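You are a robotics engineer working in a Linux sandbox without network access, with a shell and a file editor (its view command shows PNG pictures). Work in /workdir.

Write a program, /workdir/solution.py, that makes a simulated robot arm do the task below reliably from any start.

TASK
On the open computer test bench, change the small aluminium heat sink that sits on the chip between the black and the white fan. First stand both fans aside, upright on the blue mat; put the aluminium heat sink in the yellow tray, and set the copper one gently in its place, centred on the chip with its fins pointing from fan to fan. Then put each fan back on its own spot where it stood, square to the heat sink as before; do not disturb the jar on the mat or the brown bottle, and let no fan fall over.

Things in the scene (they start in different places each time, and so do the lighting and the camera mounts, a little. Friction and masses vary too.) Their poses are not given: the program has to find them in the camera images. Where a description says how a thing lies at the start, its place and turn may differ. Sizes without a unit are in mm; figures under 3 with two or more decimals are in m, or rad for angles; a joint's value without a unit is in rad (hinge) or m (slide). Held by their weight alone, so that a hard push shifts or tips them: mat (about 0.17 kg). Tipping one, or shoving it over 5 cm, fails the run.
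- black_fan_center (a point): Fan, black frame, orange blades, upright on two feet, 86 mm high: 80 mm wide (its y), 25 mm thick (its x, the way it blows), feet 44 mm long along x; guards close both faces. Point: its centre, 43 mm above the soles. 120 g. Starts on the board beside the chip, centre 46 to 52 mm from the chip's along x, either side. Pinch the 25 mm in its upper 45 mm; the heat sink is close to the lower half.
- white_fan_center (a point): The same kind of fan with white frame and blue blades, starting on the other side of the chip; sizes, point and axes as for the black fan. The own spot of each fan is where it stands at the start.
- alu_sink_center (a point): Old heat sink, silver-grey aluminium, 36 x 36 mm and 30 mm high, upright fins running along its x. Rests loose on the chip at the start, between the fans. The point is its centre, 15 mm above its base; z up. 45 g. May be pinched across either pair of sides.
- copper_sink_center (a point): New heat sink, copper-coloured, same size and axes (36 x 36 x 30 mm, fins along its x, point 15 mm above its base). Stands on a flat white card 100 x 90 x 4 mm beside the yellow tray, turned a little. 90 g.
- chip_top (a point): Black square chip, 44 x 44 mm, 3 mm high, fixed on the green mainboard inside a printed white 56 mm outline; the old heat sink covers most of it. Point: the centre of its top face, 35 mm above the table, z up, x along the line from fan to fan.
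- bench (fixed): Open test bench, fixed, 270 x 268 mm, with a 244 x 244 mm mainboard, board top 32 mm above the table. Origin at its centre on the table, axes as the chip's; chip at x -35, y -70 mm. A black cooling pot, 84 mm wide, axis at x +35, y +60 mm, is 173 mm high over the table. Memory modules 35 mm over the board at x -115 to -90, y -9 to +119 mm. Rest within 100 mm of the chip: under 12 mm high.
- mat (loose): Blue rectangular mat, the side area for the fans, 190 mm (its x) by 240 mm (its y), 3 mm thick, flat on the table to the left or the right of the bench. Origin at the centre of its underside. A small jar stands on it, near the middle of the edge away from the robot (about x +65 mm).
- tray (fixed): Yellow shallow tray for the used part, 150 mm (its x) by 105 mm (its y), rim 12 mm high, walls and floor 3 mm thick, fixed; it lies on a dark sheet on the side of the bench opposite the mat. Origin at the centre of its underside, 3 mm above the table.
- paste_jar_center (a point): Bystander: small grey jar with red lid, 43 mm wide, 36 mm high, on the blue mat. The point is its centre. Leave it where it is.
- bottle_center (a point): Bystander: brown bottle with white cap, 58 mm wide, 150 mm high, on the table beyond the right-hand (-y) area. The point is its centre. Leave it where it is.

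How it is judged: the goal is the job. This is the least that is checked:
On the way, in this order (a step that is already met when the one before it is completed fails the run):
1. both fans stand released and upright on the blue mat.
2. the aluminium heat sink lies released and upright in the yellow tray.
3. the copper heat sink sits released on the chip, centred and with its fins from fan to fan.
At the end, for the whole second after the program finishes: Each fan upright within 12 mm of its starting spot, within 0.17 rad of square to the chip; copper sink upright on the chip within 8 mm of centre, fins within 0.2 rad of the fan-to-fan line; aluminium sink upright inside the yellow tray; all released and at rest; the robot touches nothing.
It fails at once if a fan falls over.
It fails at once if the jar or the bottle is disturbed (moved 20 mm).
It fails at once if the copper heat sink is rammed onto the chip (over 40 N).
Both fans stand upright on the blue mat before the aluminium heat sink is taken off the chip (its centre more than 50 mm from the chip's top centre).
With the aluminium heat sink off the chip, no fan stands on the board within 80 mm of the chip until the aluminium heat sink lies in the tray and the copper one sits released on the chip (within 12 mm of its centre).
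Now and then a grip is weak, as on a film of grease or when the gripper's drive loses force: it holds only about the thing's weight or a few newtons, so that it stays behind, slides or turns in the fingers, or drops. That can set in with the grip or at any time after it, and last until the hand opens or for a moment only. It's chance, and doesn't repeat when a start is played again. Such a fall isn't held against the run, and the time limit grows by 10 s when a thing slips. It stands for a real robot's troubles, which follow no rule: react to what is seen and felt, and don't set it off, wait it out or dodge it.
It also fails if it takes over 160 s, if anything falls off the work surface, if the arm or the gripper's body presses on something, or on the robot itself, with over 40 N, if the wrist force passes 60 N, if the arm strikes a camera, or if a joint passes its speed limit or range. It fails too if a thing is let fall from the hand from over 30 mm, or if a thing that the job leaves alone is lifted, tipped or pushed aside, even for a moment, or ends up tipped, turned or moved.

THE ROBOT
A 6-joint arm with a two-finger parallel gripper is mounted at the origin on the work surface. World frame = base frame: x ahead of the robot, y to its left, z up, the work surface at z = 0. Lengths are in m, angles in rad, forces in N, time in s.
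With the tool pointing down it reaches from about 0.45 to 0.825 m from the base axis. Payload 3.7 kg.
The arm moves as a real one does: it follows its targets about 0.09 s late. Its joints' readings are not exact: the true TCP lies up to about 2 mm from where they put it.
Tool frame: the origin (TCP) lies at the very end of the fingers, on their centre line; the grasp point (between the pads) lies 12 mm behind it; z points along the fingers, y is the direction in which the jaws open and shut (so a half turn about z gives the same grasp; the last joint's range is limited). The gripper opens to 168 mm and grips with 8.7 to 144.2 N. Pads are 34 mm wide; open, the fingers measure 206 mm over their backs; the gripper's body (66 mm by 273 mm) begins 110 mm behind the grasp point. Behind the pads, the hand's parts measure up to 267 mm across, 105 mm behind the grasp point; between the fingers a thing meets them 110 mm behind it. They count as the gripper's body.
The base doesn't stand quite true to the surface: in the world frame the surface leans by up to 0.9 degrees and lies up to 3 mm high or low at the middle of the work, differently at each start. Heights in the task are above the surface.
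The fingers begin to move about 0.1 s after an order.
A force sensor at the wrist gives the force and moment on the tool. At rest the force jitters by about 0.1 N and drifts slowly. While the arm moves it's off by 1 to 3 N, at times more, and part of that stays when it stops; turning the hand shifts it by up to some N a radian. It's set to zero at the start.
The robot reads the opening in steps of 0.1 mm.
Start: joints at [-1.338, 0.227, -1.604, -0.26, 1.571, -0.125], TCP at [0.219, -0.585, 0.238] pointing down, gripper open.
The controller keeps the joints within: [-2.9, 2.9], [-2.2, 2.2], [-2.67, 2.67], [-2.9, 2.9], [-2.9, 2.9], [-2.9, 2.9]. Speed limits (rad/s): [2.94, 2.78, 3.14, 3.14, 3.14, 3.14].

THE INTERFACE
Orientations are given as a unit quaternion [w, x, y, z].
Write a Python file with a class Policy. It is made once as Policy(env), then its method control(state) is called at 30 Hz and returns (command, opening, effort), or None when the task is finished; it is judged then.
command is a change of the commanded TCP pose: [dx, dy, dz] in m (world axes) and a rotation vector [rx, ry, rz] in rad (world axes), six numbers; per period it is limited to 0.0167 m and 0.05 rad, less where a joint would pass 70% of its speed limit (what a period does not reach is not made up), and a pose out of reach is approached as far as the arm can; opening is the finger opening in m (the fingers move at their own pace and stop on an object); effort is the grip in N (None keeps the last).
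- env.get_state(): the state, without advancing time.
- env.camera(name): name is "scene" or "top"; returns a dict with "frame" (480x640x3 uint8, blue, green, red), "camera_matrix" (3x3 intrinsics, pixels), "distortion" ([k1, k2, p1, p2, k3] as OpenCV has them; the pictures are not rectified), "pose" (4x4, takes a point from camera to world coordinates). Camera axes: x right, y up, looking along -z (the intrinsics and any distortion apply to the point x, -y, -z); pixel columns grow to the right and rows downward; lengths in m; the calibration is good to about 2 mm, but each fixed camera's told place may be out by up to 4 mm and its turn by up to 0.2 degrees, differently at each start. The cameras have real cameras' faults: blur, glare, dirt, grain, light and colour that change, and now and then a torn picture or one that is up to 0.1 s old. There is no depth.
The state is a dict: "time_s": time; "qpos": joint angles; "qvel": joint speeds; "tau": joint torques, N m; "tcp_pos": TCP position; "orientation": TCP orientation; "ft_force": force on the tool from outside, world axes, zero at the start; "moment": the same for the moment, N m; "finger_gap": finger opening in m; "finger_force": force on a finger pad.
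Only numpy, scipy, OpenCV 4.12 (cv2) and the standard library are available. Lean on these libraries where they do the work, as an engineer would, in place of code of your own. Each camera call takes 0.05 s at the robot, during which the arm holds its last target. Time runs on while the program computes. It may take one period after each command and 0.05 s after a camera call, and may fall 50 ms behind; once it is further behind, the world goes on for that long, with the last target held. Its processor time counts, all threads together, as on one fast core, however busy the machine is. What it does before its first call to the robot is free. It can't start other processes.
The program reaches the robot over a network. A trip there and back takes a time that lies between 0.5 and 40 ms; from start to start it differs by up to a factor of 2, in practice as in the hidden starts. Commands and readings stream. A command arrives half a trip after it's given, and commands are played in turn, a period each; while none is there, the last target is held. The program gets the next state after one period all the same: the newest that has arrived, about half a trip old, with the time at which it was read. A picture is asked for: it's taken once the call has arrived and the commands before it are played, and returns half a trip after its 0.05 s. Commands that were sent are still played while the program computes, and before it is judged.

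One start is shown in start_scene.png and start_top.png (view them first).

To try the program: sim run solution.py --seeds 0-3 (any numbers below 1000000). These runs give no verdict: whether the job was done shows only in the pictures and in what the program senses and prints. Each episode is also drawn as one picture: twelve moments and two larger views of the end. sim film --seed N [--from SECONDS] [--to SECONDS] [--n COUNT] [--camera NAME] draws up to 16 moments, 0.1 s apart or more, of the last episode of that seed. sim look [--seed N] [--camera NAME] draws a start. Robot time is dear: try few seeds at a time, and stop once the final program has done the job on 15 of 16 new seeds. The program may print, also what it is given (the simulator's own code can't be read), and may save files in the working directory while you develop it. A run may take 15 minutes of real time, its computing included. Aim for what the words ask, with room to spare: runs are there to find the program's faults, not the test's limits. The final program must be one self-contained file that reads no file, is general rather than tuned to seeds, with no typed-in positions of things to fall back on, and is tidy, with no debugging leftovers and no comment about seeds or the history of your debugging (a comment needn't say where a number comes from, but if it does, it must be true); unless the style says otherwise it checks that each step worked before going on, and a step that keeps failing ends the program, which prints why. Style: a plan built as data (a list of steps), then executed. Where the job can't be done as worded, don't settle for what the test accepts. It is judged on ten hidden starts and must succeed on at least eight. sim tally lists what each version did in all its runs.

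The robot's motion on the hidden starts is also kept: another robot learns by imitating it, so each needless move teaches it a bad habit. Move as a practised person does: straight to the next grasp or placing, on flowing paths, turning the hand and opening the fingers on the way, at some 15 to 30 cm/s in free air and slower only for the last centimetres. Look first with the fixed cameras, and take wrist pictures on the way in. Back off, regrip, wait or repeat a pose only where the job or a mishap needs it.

View /workdir/start_scene.png

View /workdir/start_top.png

```bash
cd /workdir; ls -la; sim --help; sim run --help; sim look --help; sim film --help; nproc; python3 -c "import cv2,scipy,numpy;print(cv2.__version__,scipy.__version__,numpy.__version__)"
```

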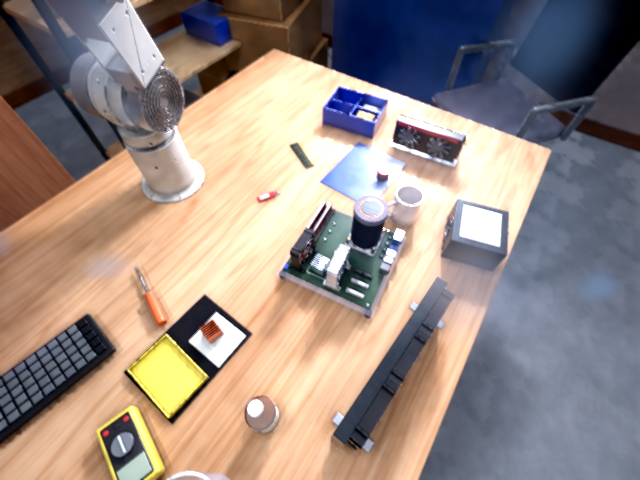

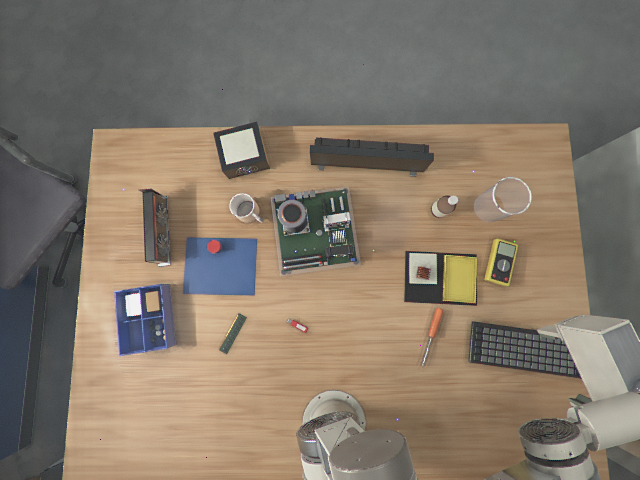

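```text
total 812
drwxr-xr-x  3 agent agent   4096 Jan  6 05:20 .
drwxr-xr-x 23 root  root    4096 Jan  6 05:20 ..
drwxr-xr-x  2 agent agent   4096 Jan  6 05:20 pics
-rw-r--r--  1 agent agent 391487 Jan  1  1970 start_scene.png
-rw-r--r--  1 agent agent 424974 Jan  1  1970 start_top.png
usage: sim [-h] {run,look,film,tally} ...

positional arguments:
  {run,look,film,tally}

options:
  -h, --help            show this help message and exit
usage: sim run [-h] [--seeds SEEDS] [--film] program

positional arguments:
  program

options:
  -h, --help     show this help message and exit
  --seeds SEEDS
  --film
usage: sim look [-h] [--seed SEED] [--camera CAMERA]

options:
  -h, --help       show this help message and exit
  --seed SEED
  --camera CAMERA
usage: sim film [-h] [--seed SEED] [--from START] [--to STOP] [--n N]
                [--camera CAMERA]

options:
  -h, --help       show this help message and exit
  --seed SEED
  --from START
  --to STOP
  --n N
  --camera CAMERA
4
4.12.0 1.16.1 2.3.5
```

```bash
cd /workdir; mkdir -p data; cat > grab.py <<'E'
import numpy as np, pickle, time, os
class Policy:
    def __init__(s, env):
        s.env=env
    def control(s, st):
        d={'st':st,'scene':[],'top':[]}
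        for i in range(5):
            for c in ('scene','top'):
                d[c].append(s.env.camera(c))
        n=len(os.listdir('/workdir/data'))
        print(n, st, s.env.get_state()['time_s'])
        for c in ('scene','top'):
            print({k:v for k,v in d[c][0].items() if k!='frame'})
        pickle.dump(d,open('/workdir/data/g_%f.pkl'%time.time(),'wb'))
        return None
E
sim run grab.py --seeds 0-1; ls data pics; sim tally
```

```text
seed 0: ran (2.13 s)
  peaks (forces smoothed over 0.04 s; joint_speed as a share of its limit): {'wrist_N': 0.04, 'joint_speed': 0.0}
  printed:
    1 {'time_s': 0.0, 'qpos': array([-1.33810054,  0.22722794, -1.6049541 , -0.25952855,  1.57080214,
           -0.12510699]), 'qvel': array([ 0.00062842, -0.00043145, -0.00127478, -0.0004134 , -0.0011492 ,
           -0.00032043]), 'tau': array([-1.37698417e-01, -4.45505617e+01,  3.37209358e+01, -8.83307206e+00,
           -2.26178477e-02,  1.37066151e-02]), 'tcp_pos': array([ 0.21878737, -0.58494354,  0.23758452]), 'orientation': array([-6.22517897e-04,  8.21649511e-01, -5.69992297e-01, -6.89019481e-04]), 'ft_force': array([0., 0., 0.]), 'moment': array([-5.69590609e-05, -8.01432184e-04,  4.84794663e-04]), 'finger_force': 0.0, 'finger_gap': 0.168055} 0.8167
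    {'camera_matrix': array([[329.51111111,   0.        , 319.5       ],
           [  0.        , 329.51111111, 239.5       ],
           [  0.        ,   0.        ,   1.        ]]), 'distortion': array([-0.0091,  0.0116,  0.    ,  0.    ,  0.    ]), 'pose': array([[ 0.86992389, -0.41758219,  0.26240722,  0.8024461 ],
           [ 0.49317249,  0.73260803, -0.46911232, -0.38097727],
           [ 0.00365131,  0.53750403,  0.84325327,  0.79717046],
           [ 0.        ,  0.        ,  0.        ,  1.        ]])}
    {'camera_matrix': array([[366.35,   0.  , 321.98],
           [  0.  , 366.46, 233.03],
           [  0.  ,   0.  ,   1.  ]]), 'distortion': array([-0.0326 ,  0.03686, -0.00016, -0.00024, -0.01284]), 'pose': array([[-0.00590536,  0.99051056, -0.13730973,  0.43019895],
           [-0.99996296, -0.00670905, -0.00539108,  0.00484149],
           [-0.00626114,  0.1372728 ,  0.99051349,  1.20566256],
           [ 0.        ,  0.        ,  0.        ,  1.        ]])}
seed 1: ran (2.17 s)
  peaks (forces smoothed over 0.04 s; joint_speed as a share of its limit): {'wrist_N': 0.04, 'joint_speed': 0.0}
  printed:
    0 {'time_s': 0.0, 'qpos': array([-1.33810647,  0.22723367, -1.60423447, -0.2595276 ,  1.57079653,
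           -0.12509812]), 'qvel': array([-0.00018535,  0.00030298, -0.00116239, -0.0001415 ,  0.00141413,
            0.00148325]), 'tau': array([ 5.75551137e-01, -4.48322136e+01,  3.70781869e+01, -8.81598924e+00,
            6.34701301e-02,  3.20537891e-02]), 'tcp_pos': array([ 0.21884804, -0.58522311,  0.23797253]), 'orientation': array([-3.82274253e-04,  8.21645516e-01, -5.69998525e-01, -4.25636794e-04]), 'ft_force': array([0., 0., 0.]), 'moment': array([0.00928905, 0.00619235, 0.00350022]), 'finger_force': 0.0, 'finger_gap': 0.168055} 0.85
    {'camera_matrix': array([[329.51111111,   0.        , 319.5       ],
           [  0.        , 329.51111111, 239.5       ],
           [  0.        ,   0.        ,   1.        ]]), 'distortion': array([-0.0091,  0.0116,  0.    ,  0.    ,  0.    ]), 'pose': array([[ 0.87943069, -0.38525082,  0.27961305,  0.81359688],
           [ 0.47598719,  0.71925925, -0.50606554, -0.39568236],
           [-0.00615211,  0.5781418 ,  0.81591312,  0.75881126],
           [ 0.        ,  0.        ,  0.        ,  1.        ]])}
    {'camera_matrix': array([[366.35,   0.  , 321.98],
           [  0.  , 366.46, 233.03],
           [  0.  ,   0.  ,   1.  ]]), 'distortion': array([-0.0326 ,  0.03686, -0.00016, -0.00024, -0.01284]), 'pose': array([[-0.02007554,  0.99077988, -0.13398582,  0.43009632],
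           [-0.99979766, -0.02006445,  0.00143318,  0.02573423],
           [-0.00126839,  0.13398748,  0.99098221,  1.22753542],
           [ 0.        ,  0.        ,  0.        ,  1.        ]])}
2 run
data:
g_1799212899.206429.pkl
g_1799212899.675546.pkl

pics:
version 1, grab.py: 2 runs, on seeds 0-1; peak wrist force 0 N, highest fall 0 mm, largest shift of a thing to be left alone 0 mm
The program as it stands hasn't run.
```

```bash
cd /workdir; sed -i 's/^        print(n, st.*/        print(d["scene"][0]["pose"][0,3])/; /print({k:v/d; /^        for c in (.scene.,.top.):$/d' grab.py; cat grab.py; sim run grab.py --seeds 2-15 > grab.log; cat grab.log | grep -v peaks | head -20
cat > ren.py <<'E'
import pickle,glob,re,os
log=open('grab.log').read()
m={float(b):int(a) for a,b in re.findall(r'seed (\d+): ran.*?printed:\s+([\d.]+)',log,re.S)}
m[0.8024461]=0;m[0.81359688]=1
for f in glob.glob('data/g_*'):
    x=pickle.load(open(f,'rb'))['scene'][0]['pose'][0,3]
    k=min(m,key=lambda k:abs(k-x)); os.rename(f,'data/s%d.pkl'%m[k])
E
python3 ren.py; ls data
```

```text
import numpy as np, pickle, time, os
class Policy:
    def __init__(s, env):
        s.env=env
    def control(s, st):
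        d={'st':st,'scene':[],'top':[]}
        for i in range(5):
            for c in ('scene','top'):
                d[c].append(s.env.camera(c))
        n=len(os.listdir('/workdir/data'))
        print(d["scene"][0]["pose"][0,3])
        pickle.dump(d,open('/workdir/data/g_%f.pkl'%time.time(),'wb'))
        return None
seed 2: ran (2.16 s)
  printed:
    0.8201114949340262
seed 3: ran (2.14 s)
  printed:
    0.8090504009208953
seed 4: ran (2.2 s)
  printed:
    0.8254701967830506
seed 5: ran (2.09 s)
  printed:
    0.8078258612648581
seed 6: ran (2.14 s)
  printed:
    0.8118793495437556
seed 7: ran (2.2 s)
  printed:
    0.7916744453002222
seed 8: ran (2.1 s)
  printed:
s0.pkl
s1.pkl
s10.pkl
s11.pkl
s12.pkl
s13.pkl
s14.pkl
s15.pkl
s2.pkl
s3.pkl
s4.pkl
s5.pkl
s6.pkl
s7.pkl
s8.pkl
s9.pkl
```

```bash
cd /workdir; cat > v.py <<'E'
import pickle,cv2,numpy as np
def load(s): return pickle.load(open(f'data/s{s}.pkl','rb'))
def proj(c,P):
    P=np.asarray(P,float).reshape(-1,3);T=c['pose'];q=(P-T[:3,3])@T[:3,:3]*[1,-1,-1]
    return cv2.projectPoints(q,np.zeros(3),np.zeros(3),c['camera_matrix'],c['distortion'])[0].reshape(-1,2)
def mos(L,n):
    while len(L)%n: L.append(np.zeros_like(L[0]))
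    return np.vstack([np.hstack(L[i:i+n]) for i in range(0,len(L),n)])
if __name__=='__main__':
    for c in('top','scene'):
        L=[load(s)[c][0]['frame'] for s in range(16)]
        if c=='top': L=[f[130:380,100:560] for f in L]
        else: L=[f[90:460,90:550] for f in L]
        cv2.imwrite(f'pics/all_{c}.png',mos(L,4))
E
python3 v.py
```

View /workdir/pics/all_top.png

View /workdir/pics/all_scene.png

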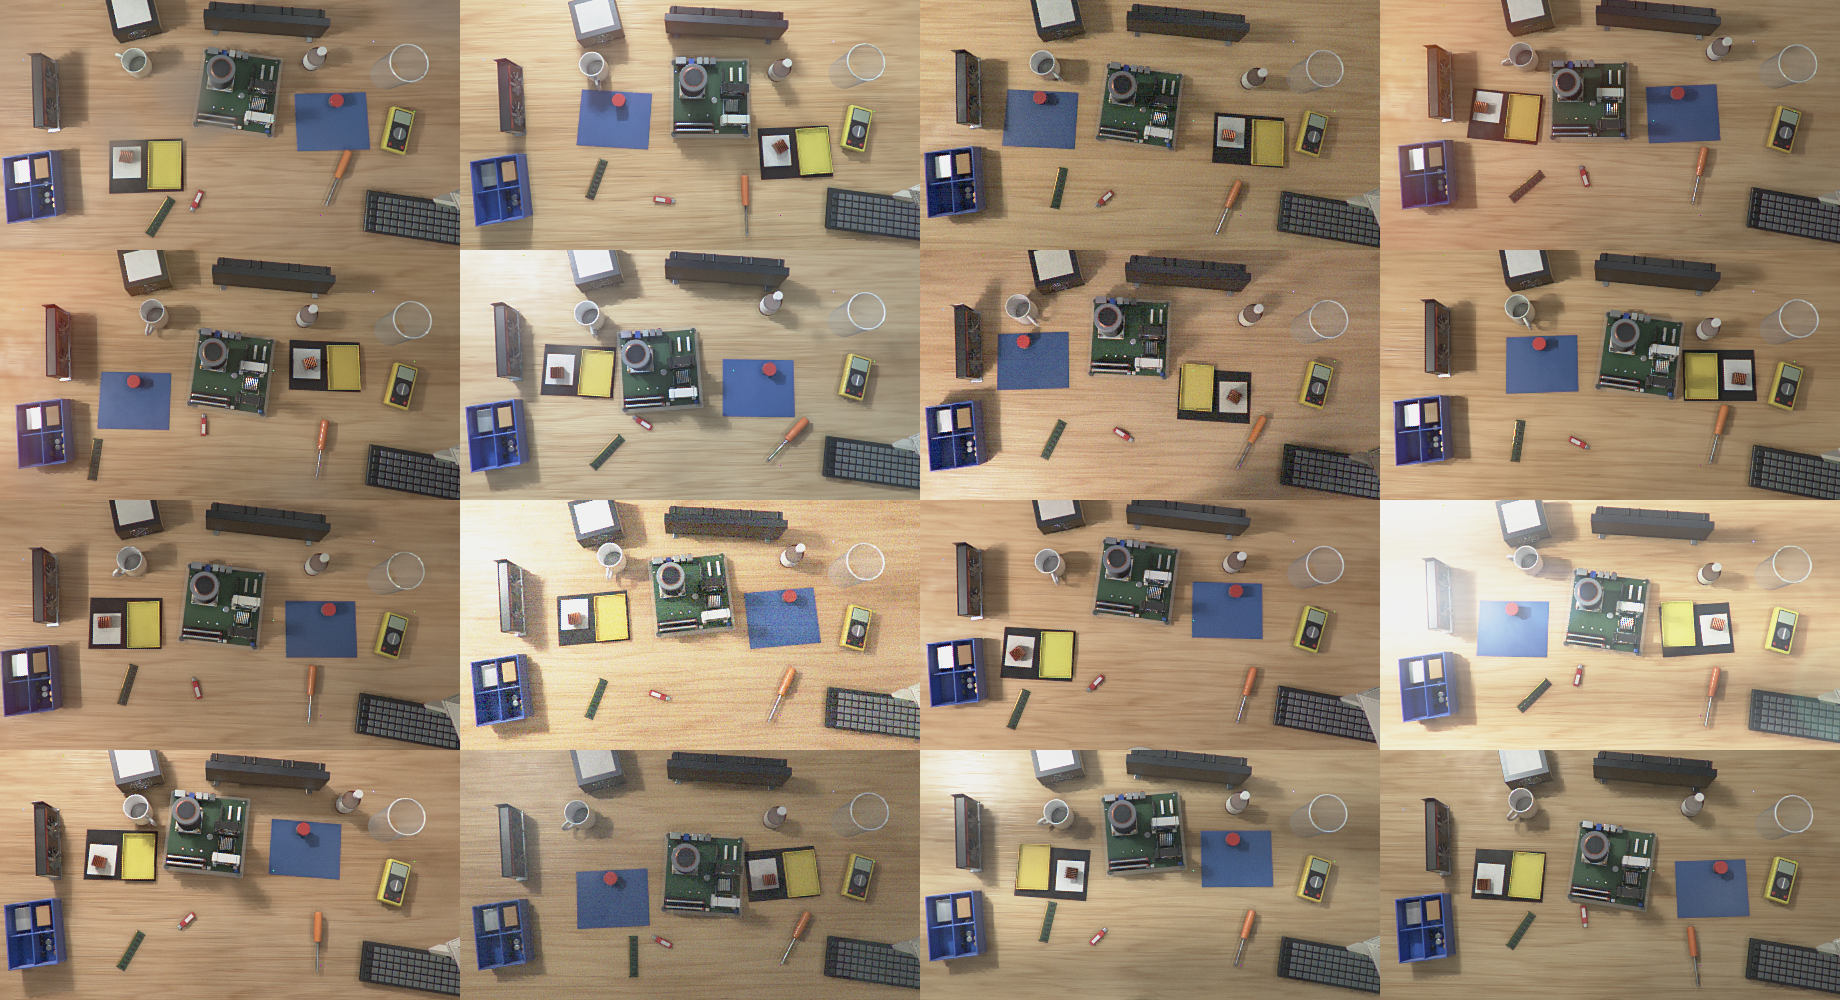

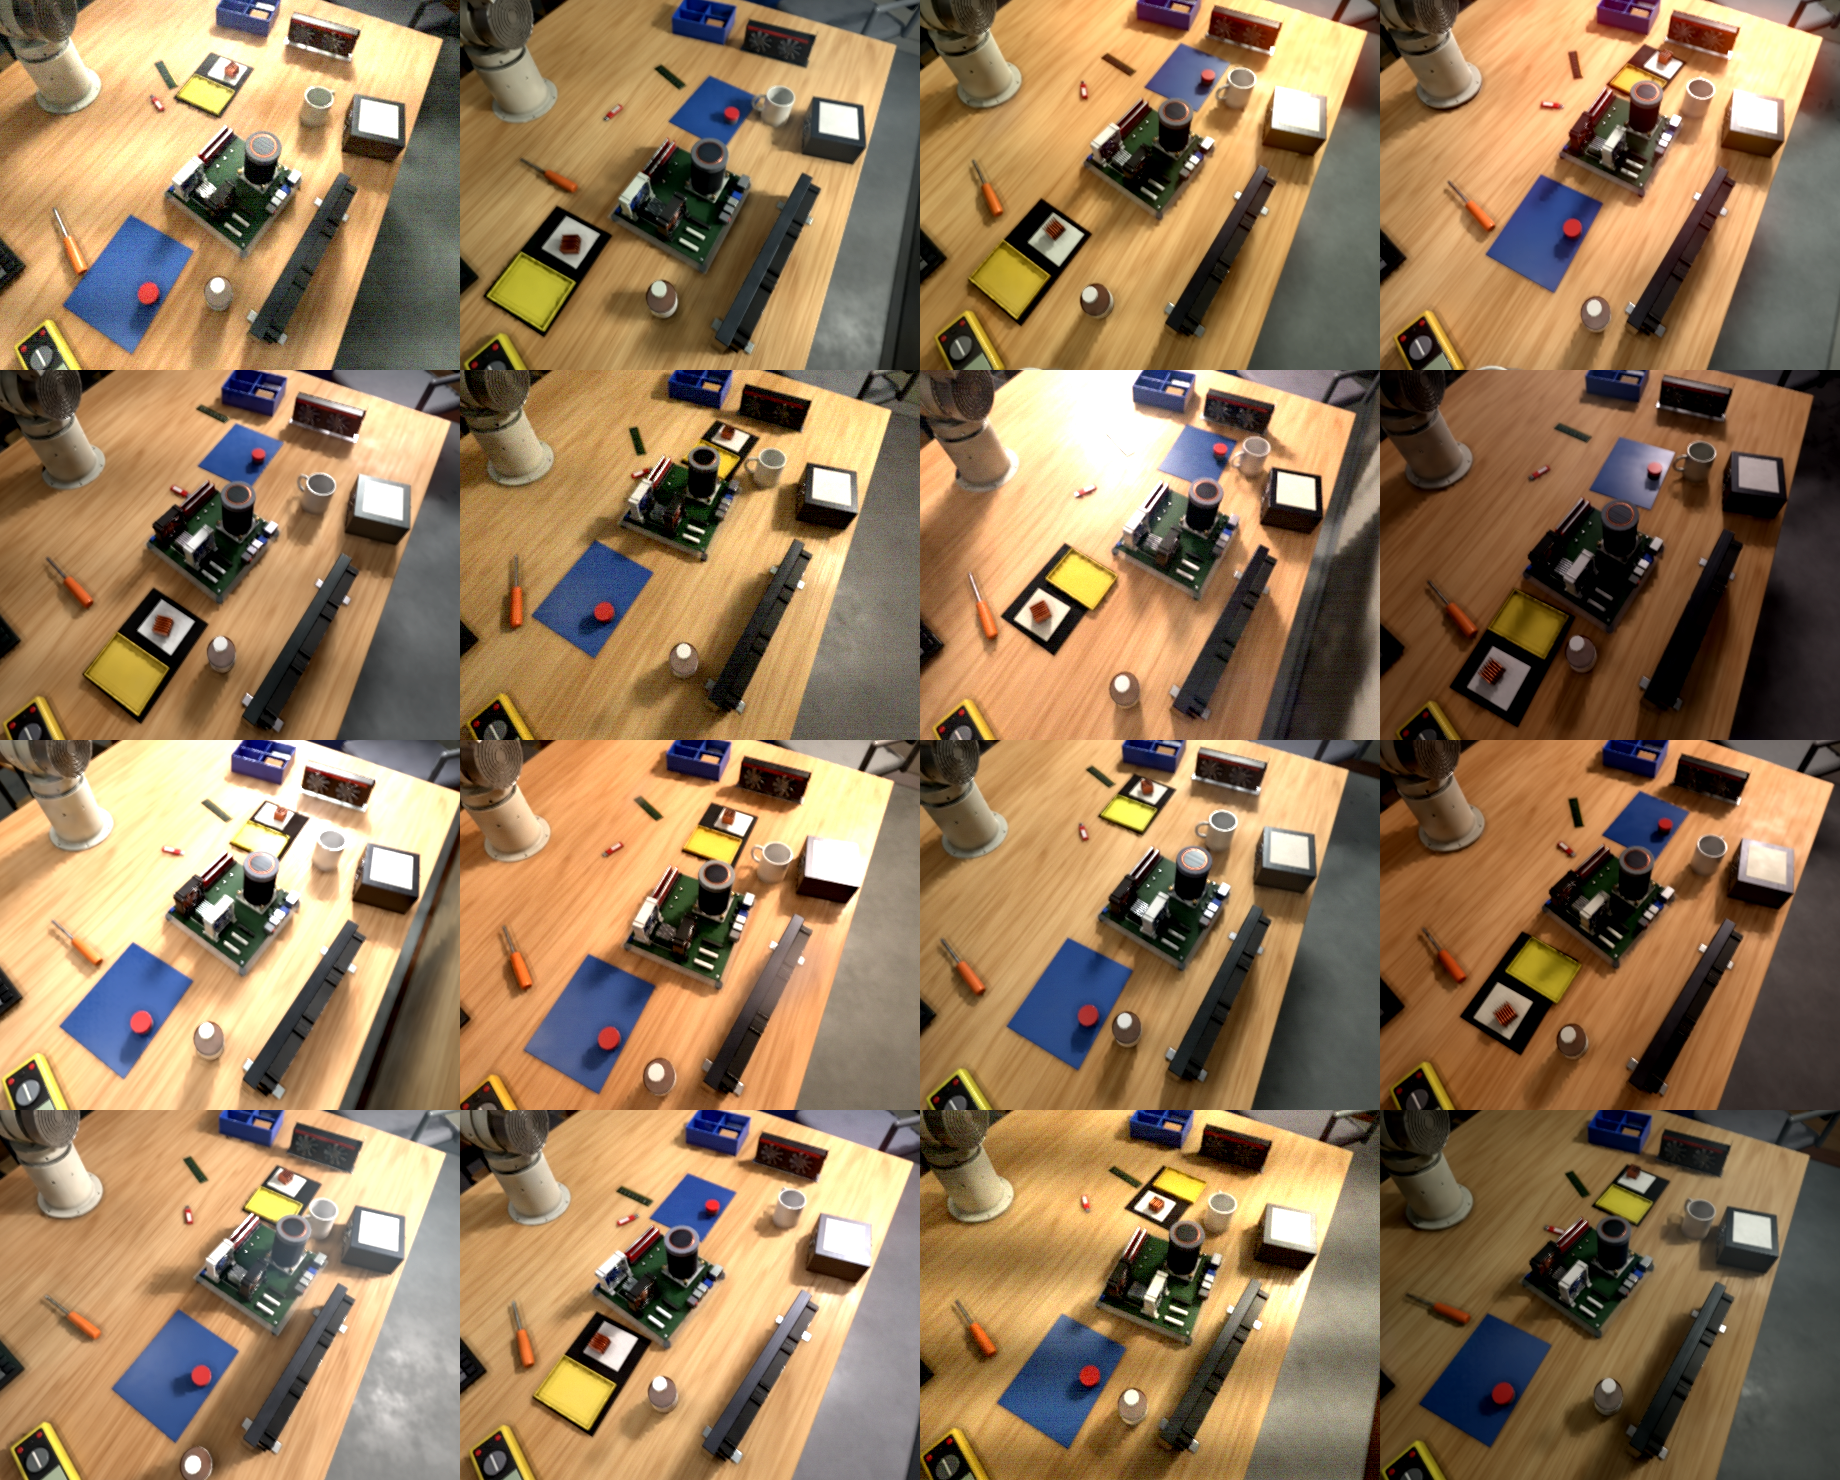

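```bash
cd /workdir; cat > z.py <<'E'
from v import *
def ortho(c,img,x0,y0,half,z,res=0.0005):
    n=int(2*half/res)
    u,v=np.meshgrid(np.arange(n),np.arange(n))
    P=np.stack([x0+half-v*res,y0+half-u*res,np.full(u.shape,z)],-1)
    p=proj(c,P).reshape(n,n,2).astype(np.float32)
    return cv2.remap(img,p,None,cv2.INTER_CUBIC)
def avg(d,c): return np.mean([f['frame'] for f in d[c]],0).astype(np.uint8)
if __name__=='__main__':
    L=[];M=[]
    for s in (0,3,4,8,10,14):
        d=load(s); a=avg(d,'top')
        hsv=cv2.cvtColor(a,cv2.COLOR_BGR2HSV); m=(hsv[...,0]>45)&(hsv[...,0]<90)&(hsv[...,1]>70); m[:150]=0;m[320:]=0
        y,x=np.median(np.argwhere(m),0).astype(int)
        L.append(cv2.resize(a[y-55:y+55,x-55:x+55],None,fx=6,fy=6,interpolation=cv2.INTER_CUBIC))
        a=avg(d,'scene')
        m=cv2.blur((a.max(2)<70).astype(np.float32)[180:340,240:420],(61,61)); y,x=np.unravel_index(m.argmax(),m.shape);y+=180;x+=240
        y=255;x=335
        M.append(cv2.resize(a[y-82:y+83,x-82:x+83],None,fx=4,fy=4,interpolation=cv2.INTER_CUBIC))
    cv2.imwrite('pics/a.png',mos(L,3));cv2.imwrite('pics/b.png',mos(M,3))
E
python3 z.py
```

View /workdir/pics/a.png

View /workdir/pics/b.png

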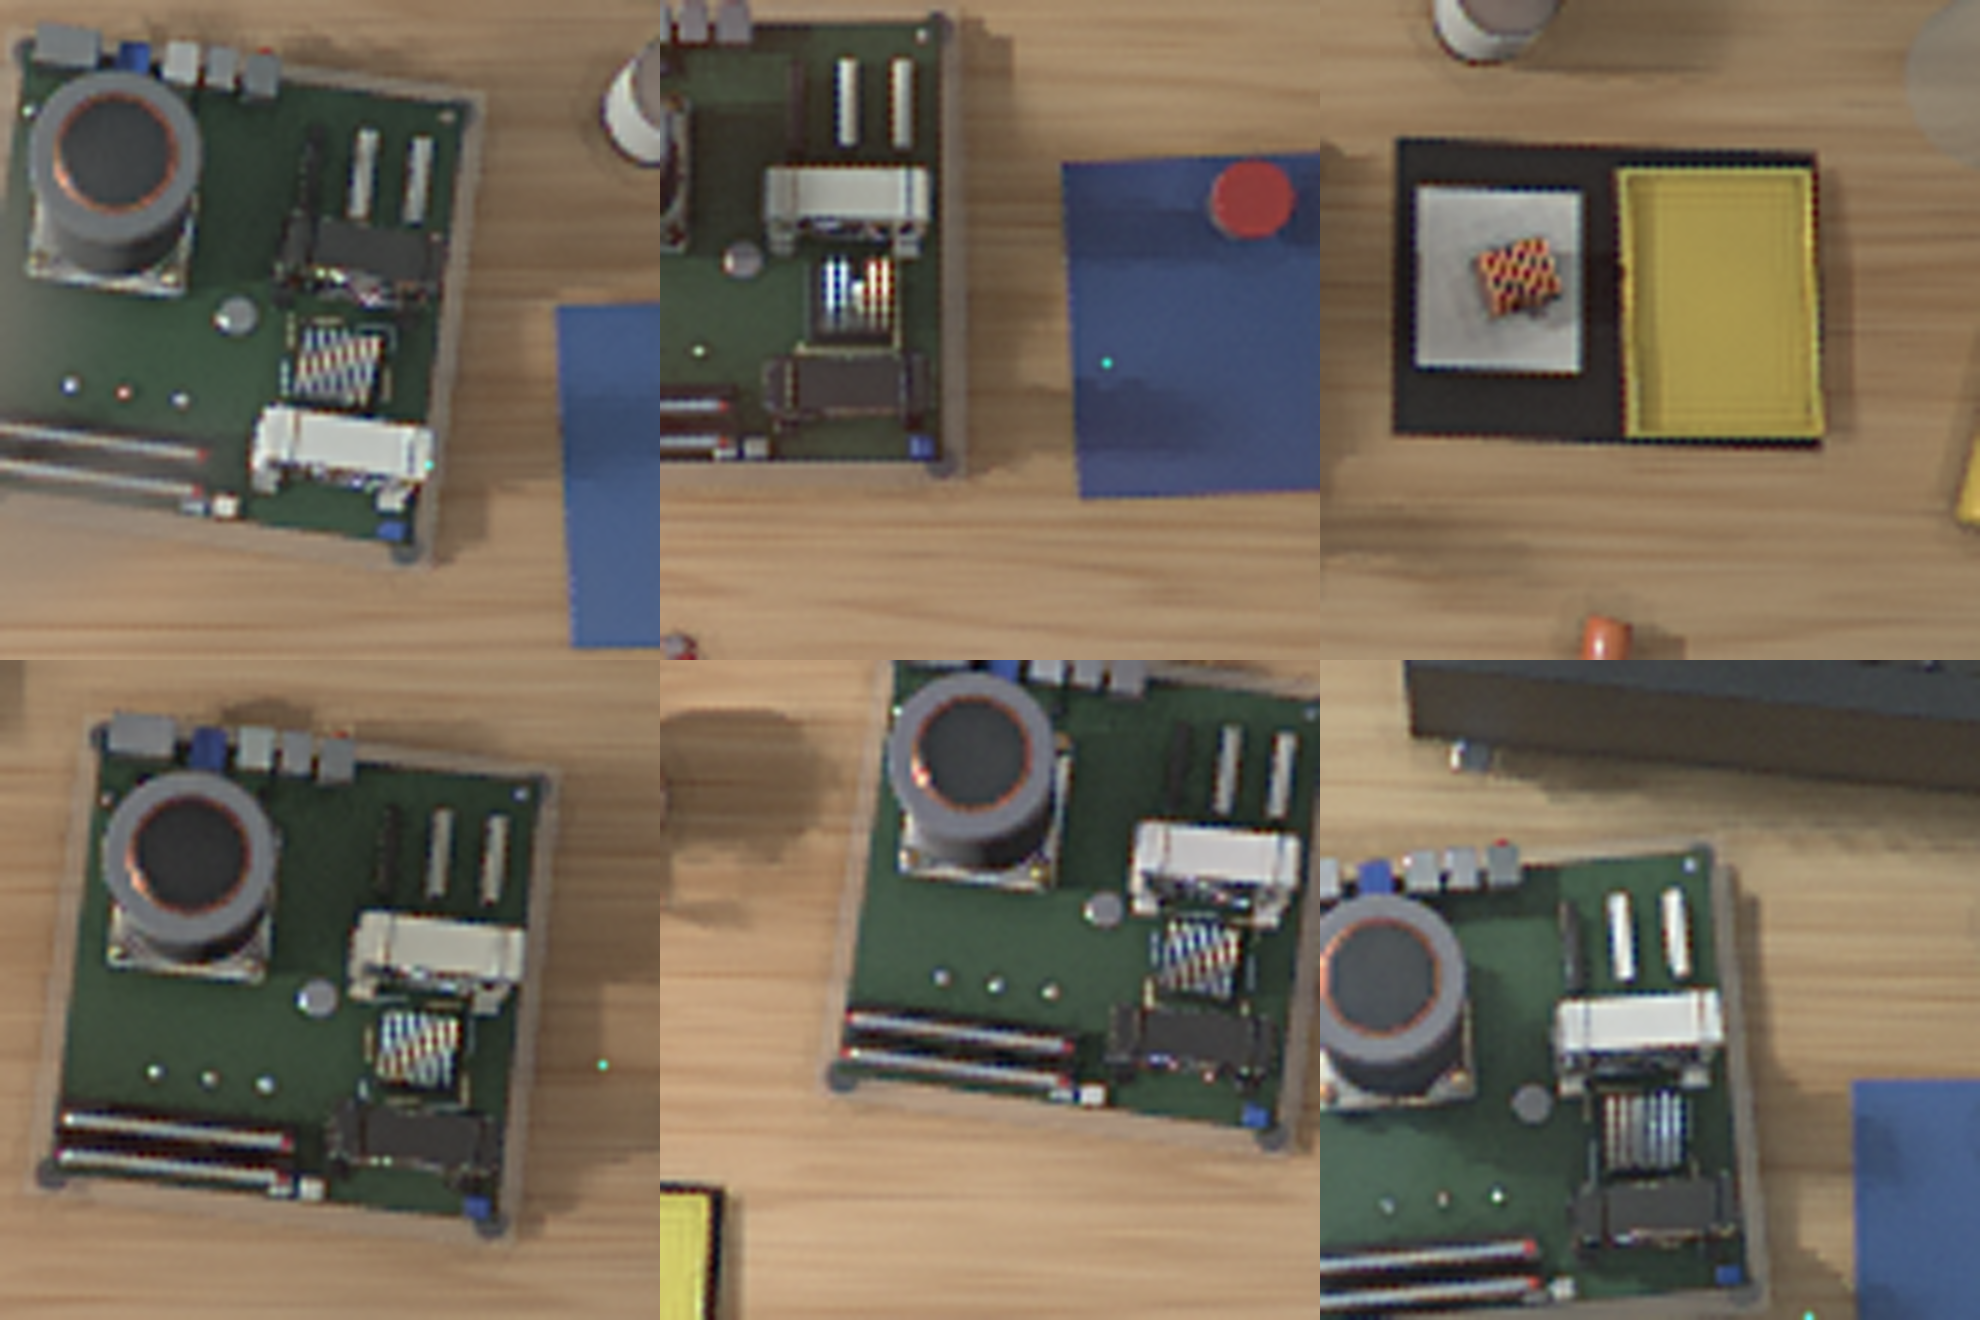

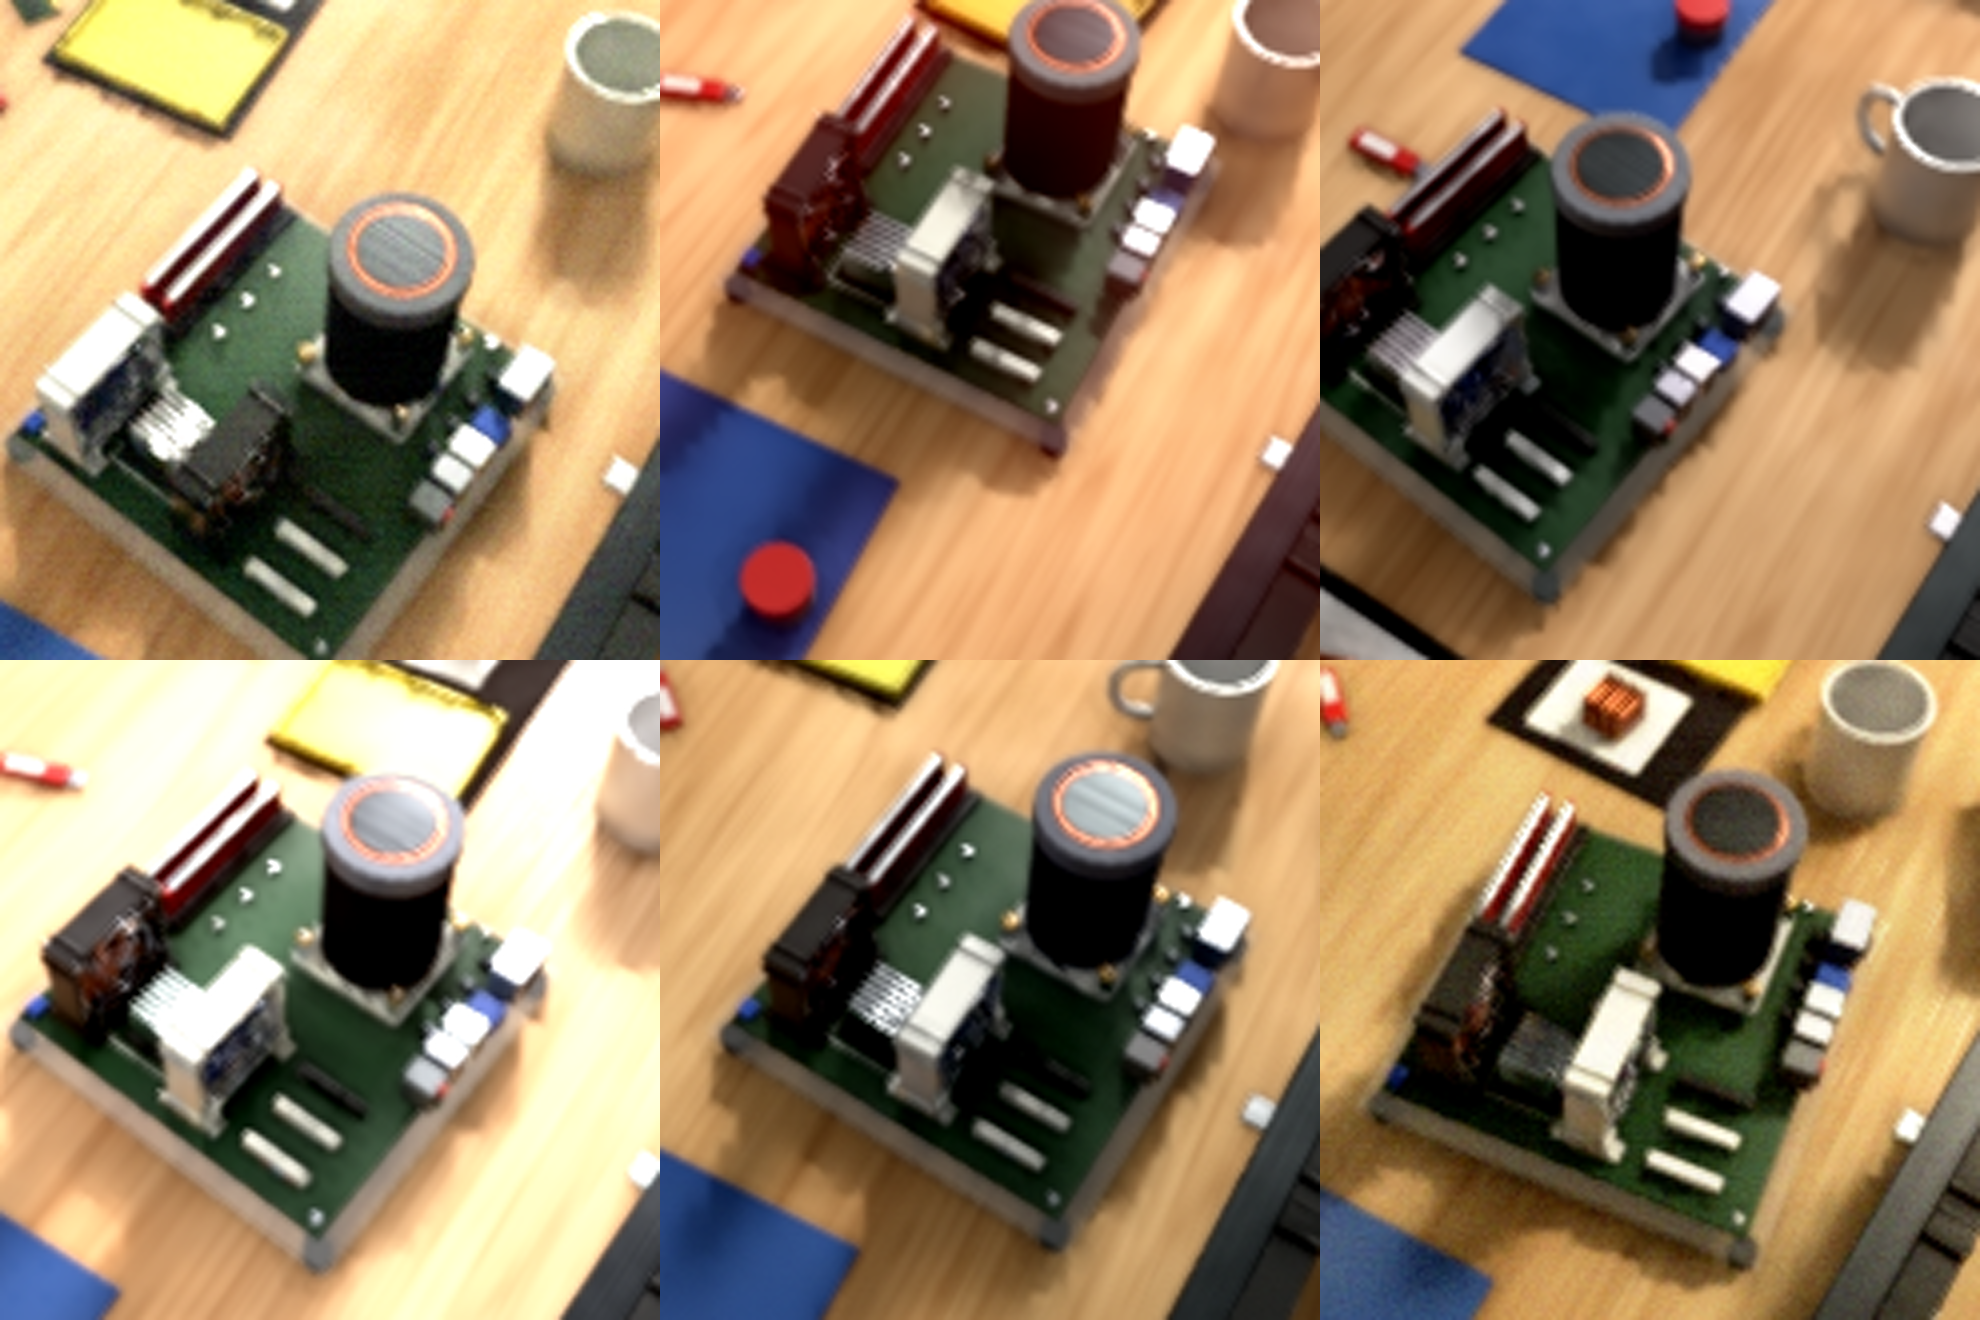

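```bash
cd /workdir; cat > z2.py <<'E'
from z import *
# approx copper pixel in mosaic
px=[(127,156),(779,146),(1230,133),(1482,106),(310,363),(558,372),(1234,395),(1740,378),(104,622),(574,618),(1019,652),(1718,624),(99,862),(769,879),(1071,872),(1483,884)]
def back(c,uv,z):
    q=cv2.undistortPoints(np.array([[uv]],float),c['camera_matrix'],c['distortion'])[0,0];T=c['pose']
    d=T[:3,:3]@[q[0],-q[1],-1];return T[:3,3]+d*(z-T[2,3])/d[2]
L=[]
for s in range(16):
    d=load(s);u=px[s][0]%460+100;v=px[s][1]%250+130
    P=back(d['top'][0],(u,v),0.03);print(s,P.round(3))
    for c in('top','scene'):
        L.append(ortho(d[c][0],avg(d,c),P[0],P[1],0.06,0.037,0.0005))
cv2.imwrite('pics/a.png',mos(L,8))
E
python3 z2.py
```

View /workdir/pics/a.png

```text
0 [0.425 0.315 0.03 ]
1 [ 0.445 -0.289  0.03 ]
2 [ 0.501 -0.279  0.03 ]
3 [0.553 0.436 0.03 ]
4 [ 0.567 -0.261  0.03 ]
5 [0.526 0.418 0.03 ]
6 [ 0.464 -0.29   0.03 ]
7 [ 0.519 -0.409  0.03 ]
8 [0.518 0.385 0.03 ]
9 [0.559 0.375 0.03 ]
10 [0.398 0.406 0.03 ]
11 [ 0.517 -0.347  0.03 ]
12 [0.558 0.413 0.03 ]
13 [ 0.498 -0.261  0.03 ]
14 [0.502 0.243 0.03 ]
15 [0.47  0.426 0.03 ]
```

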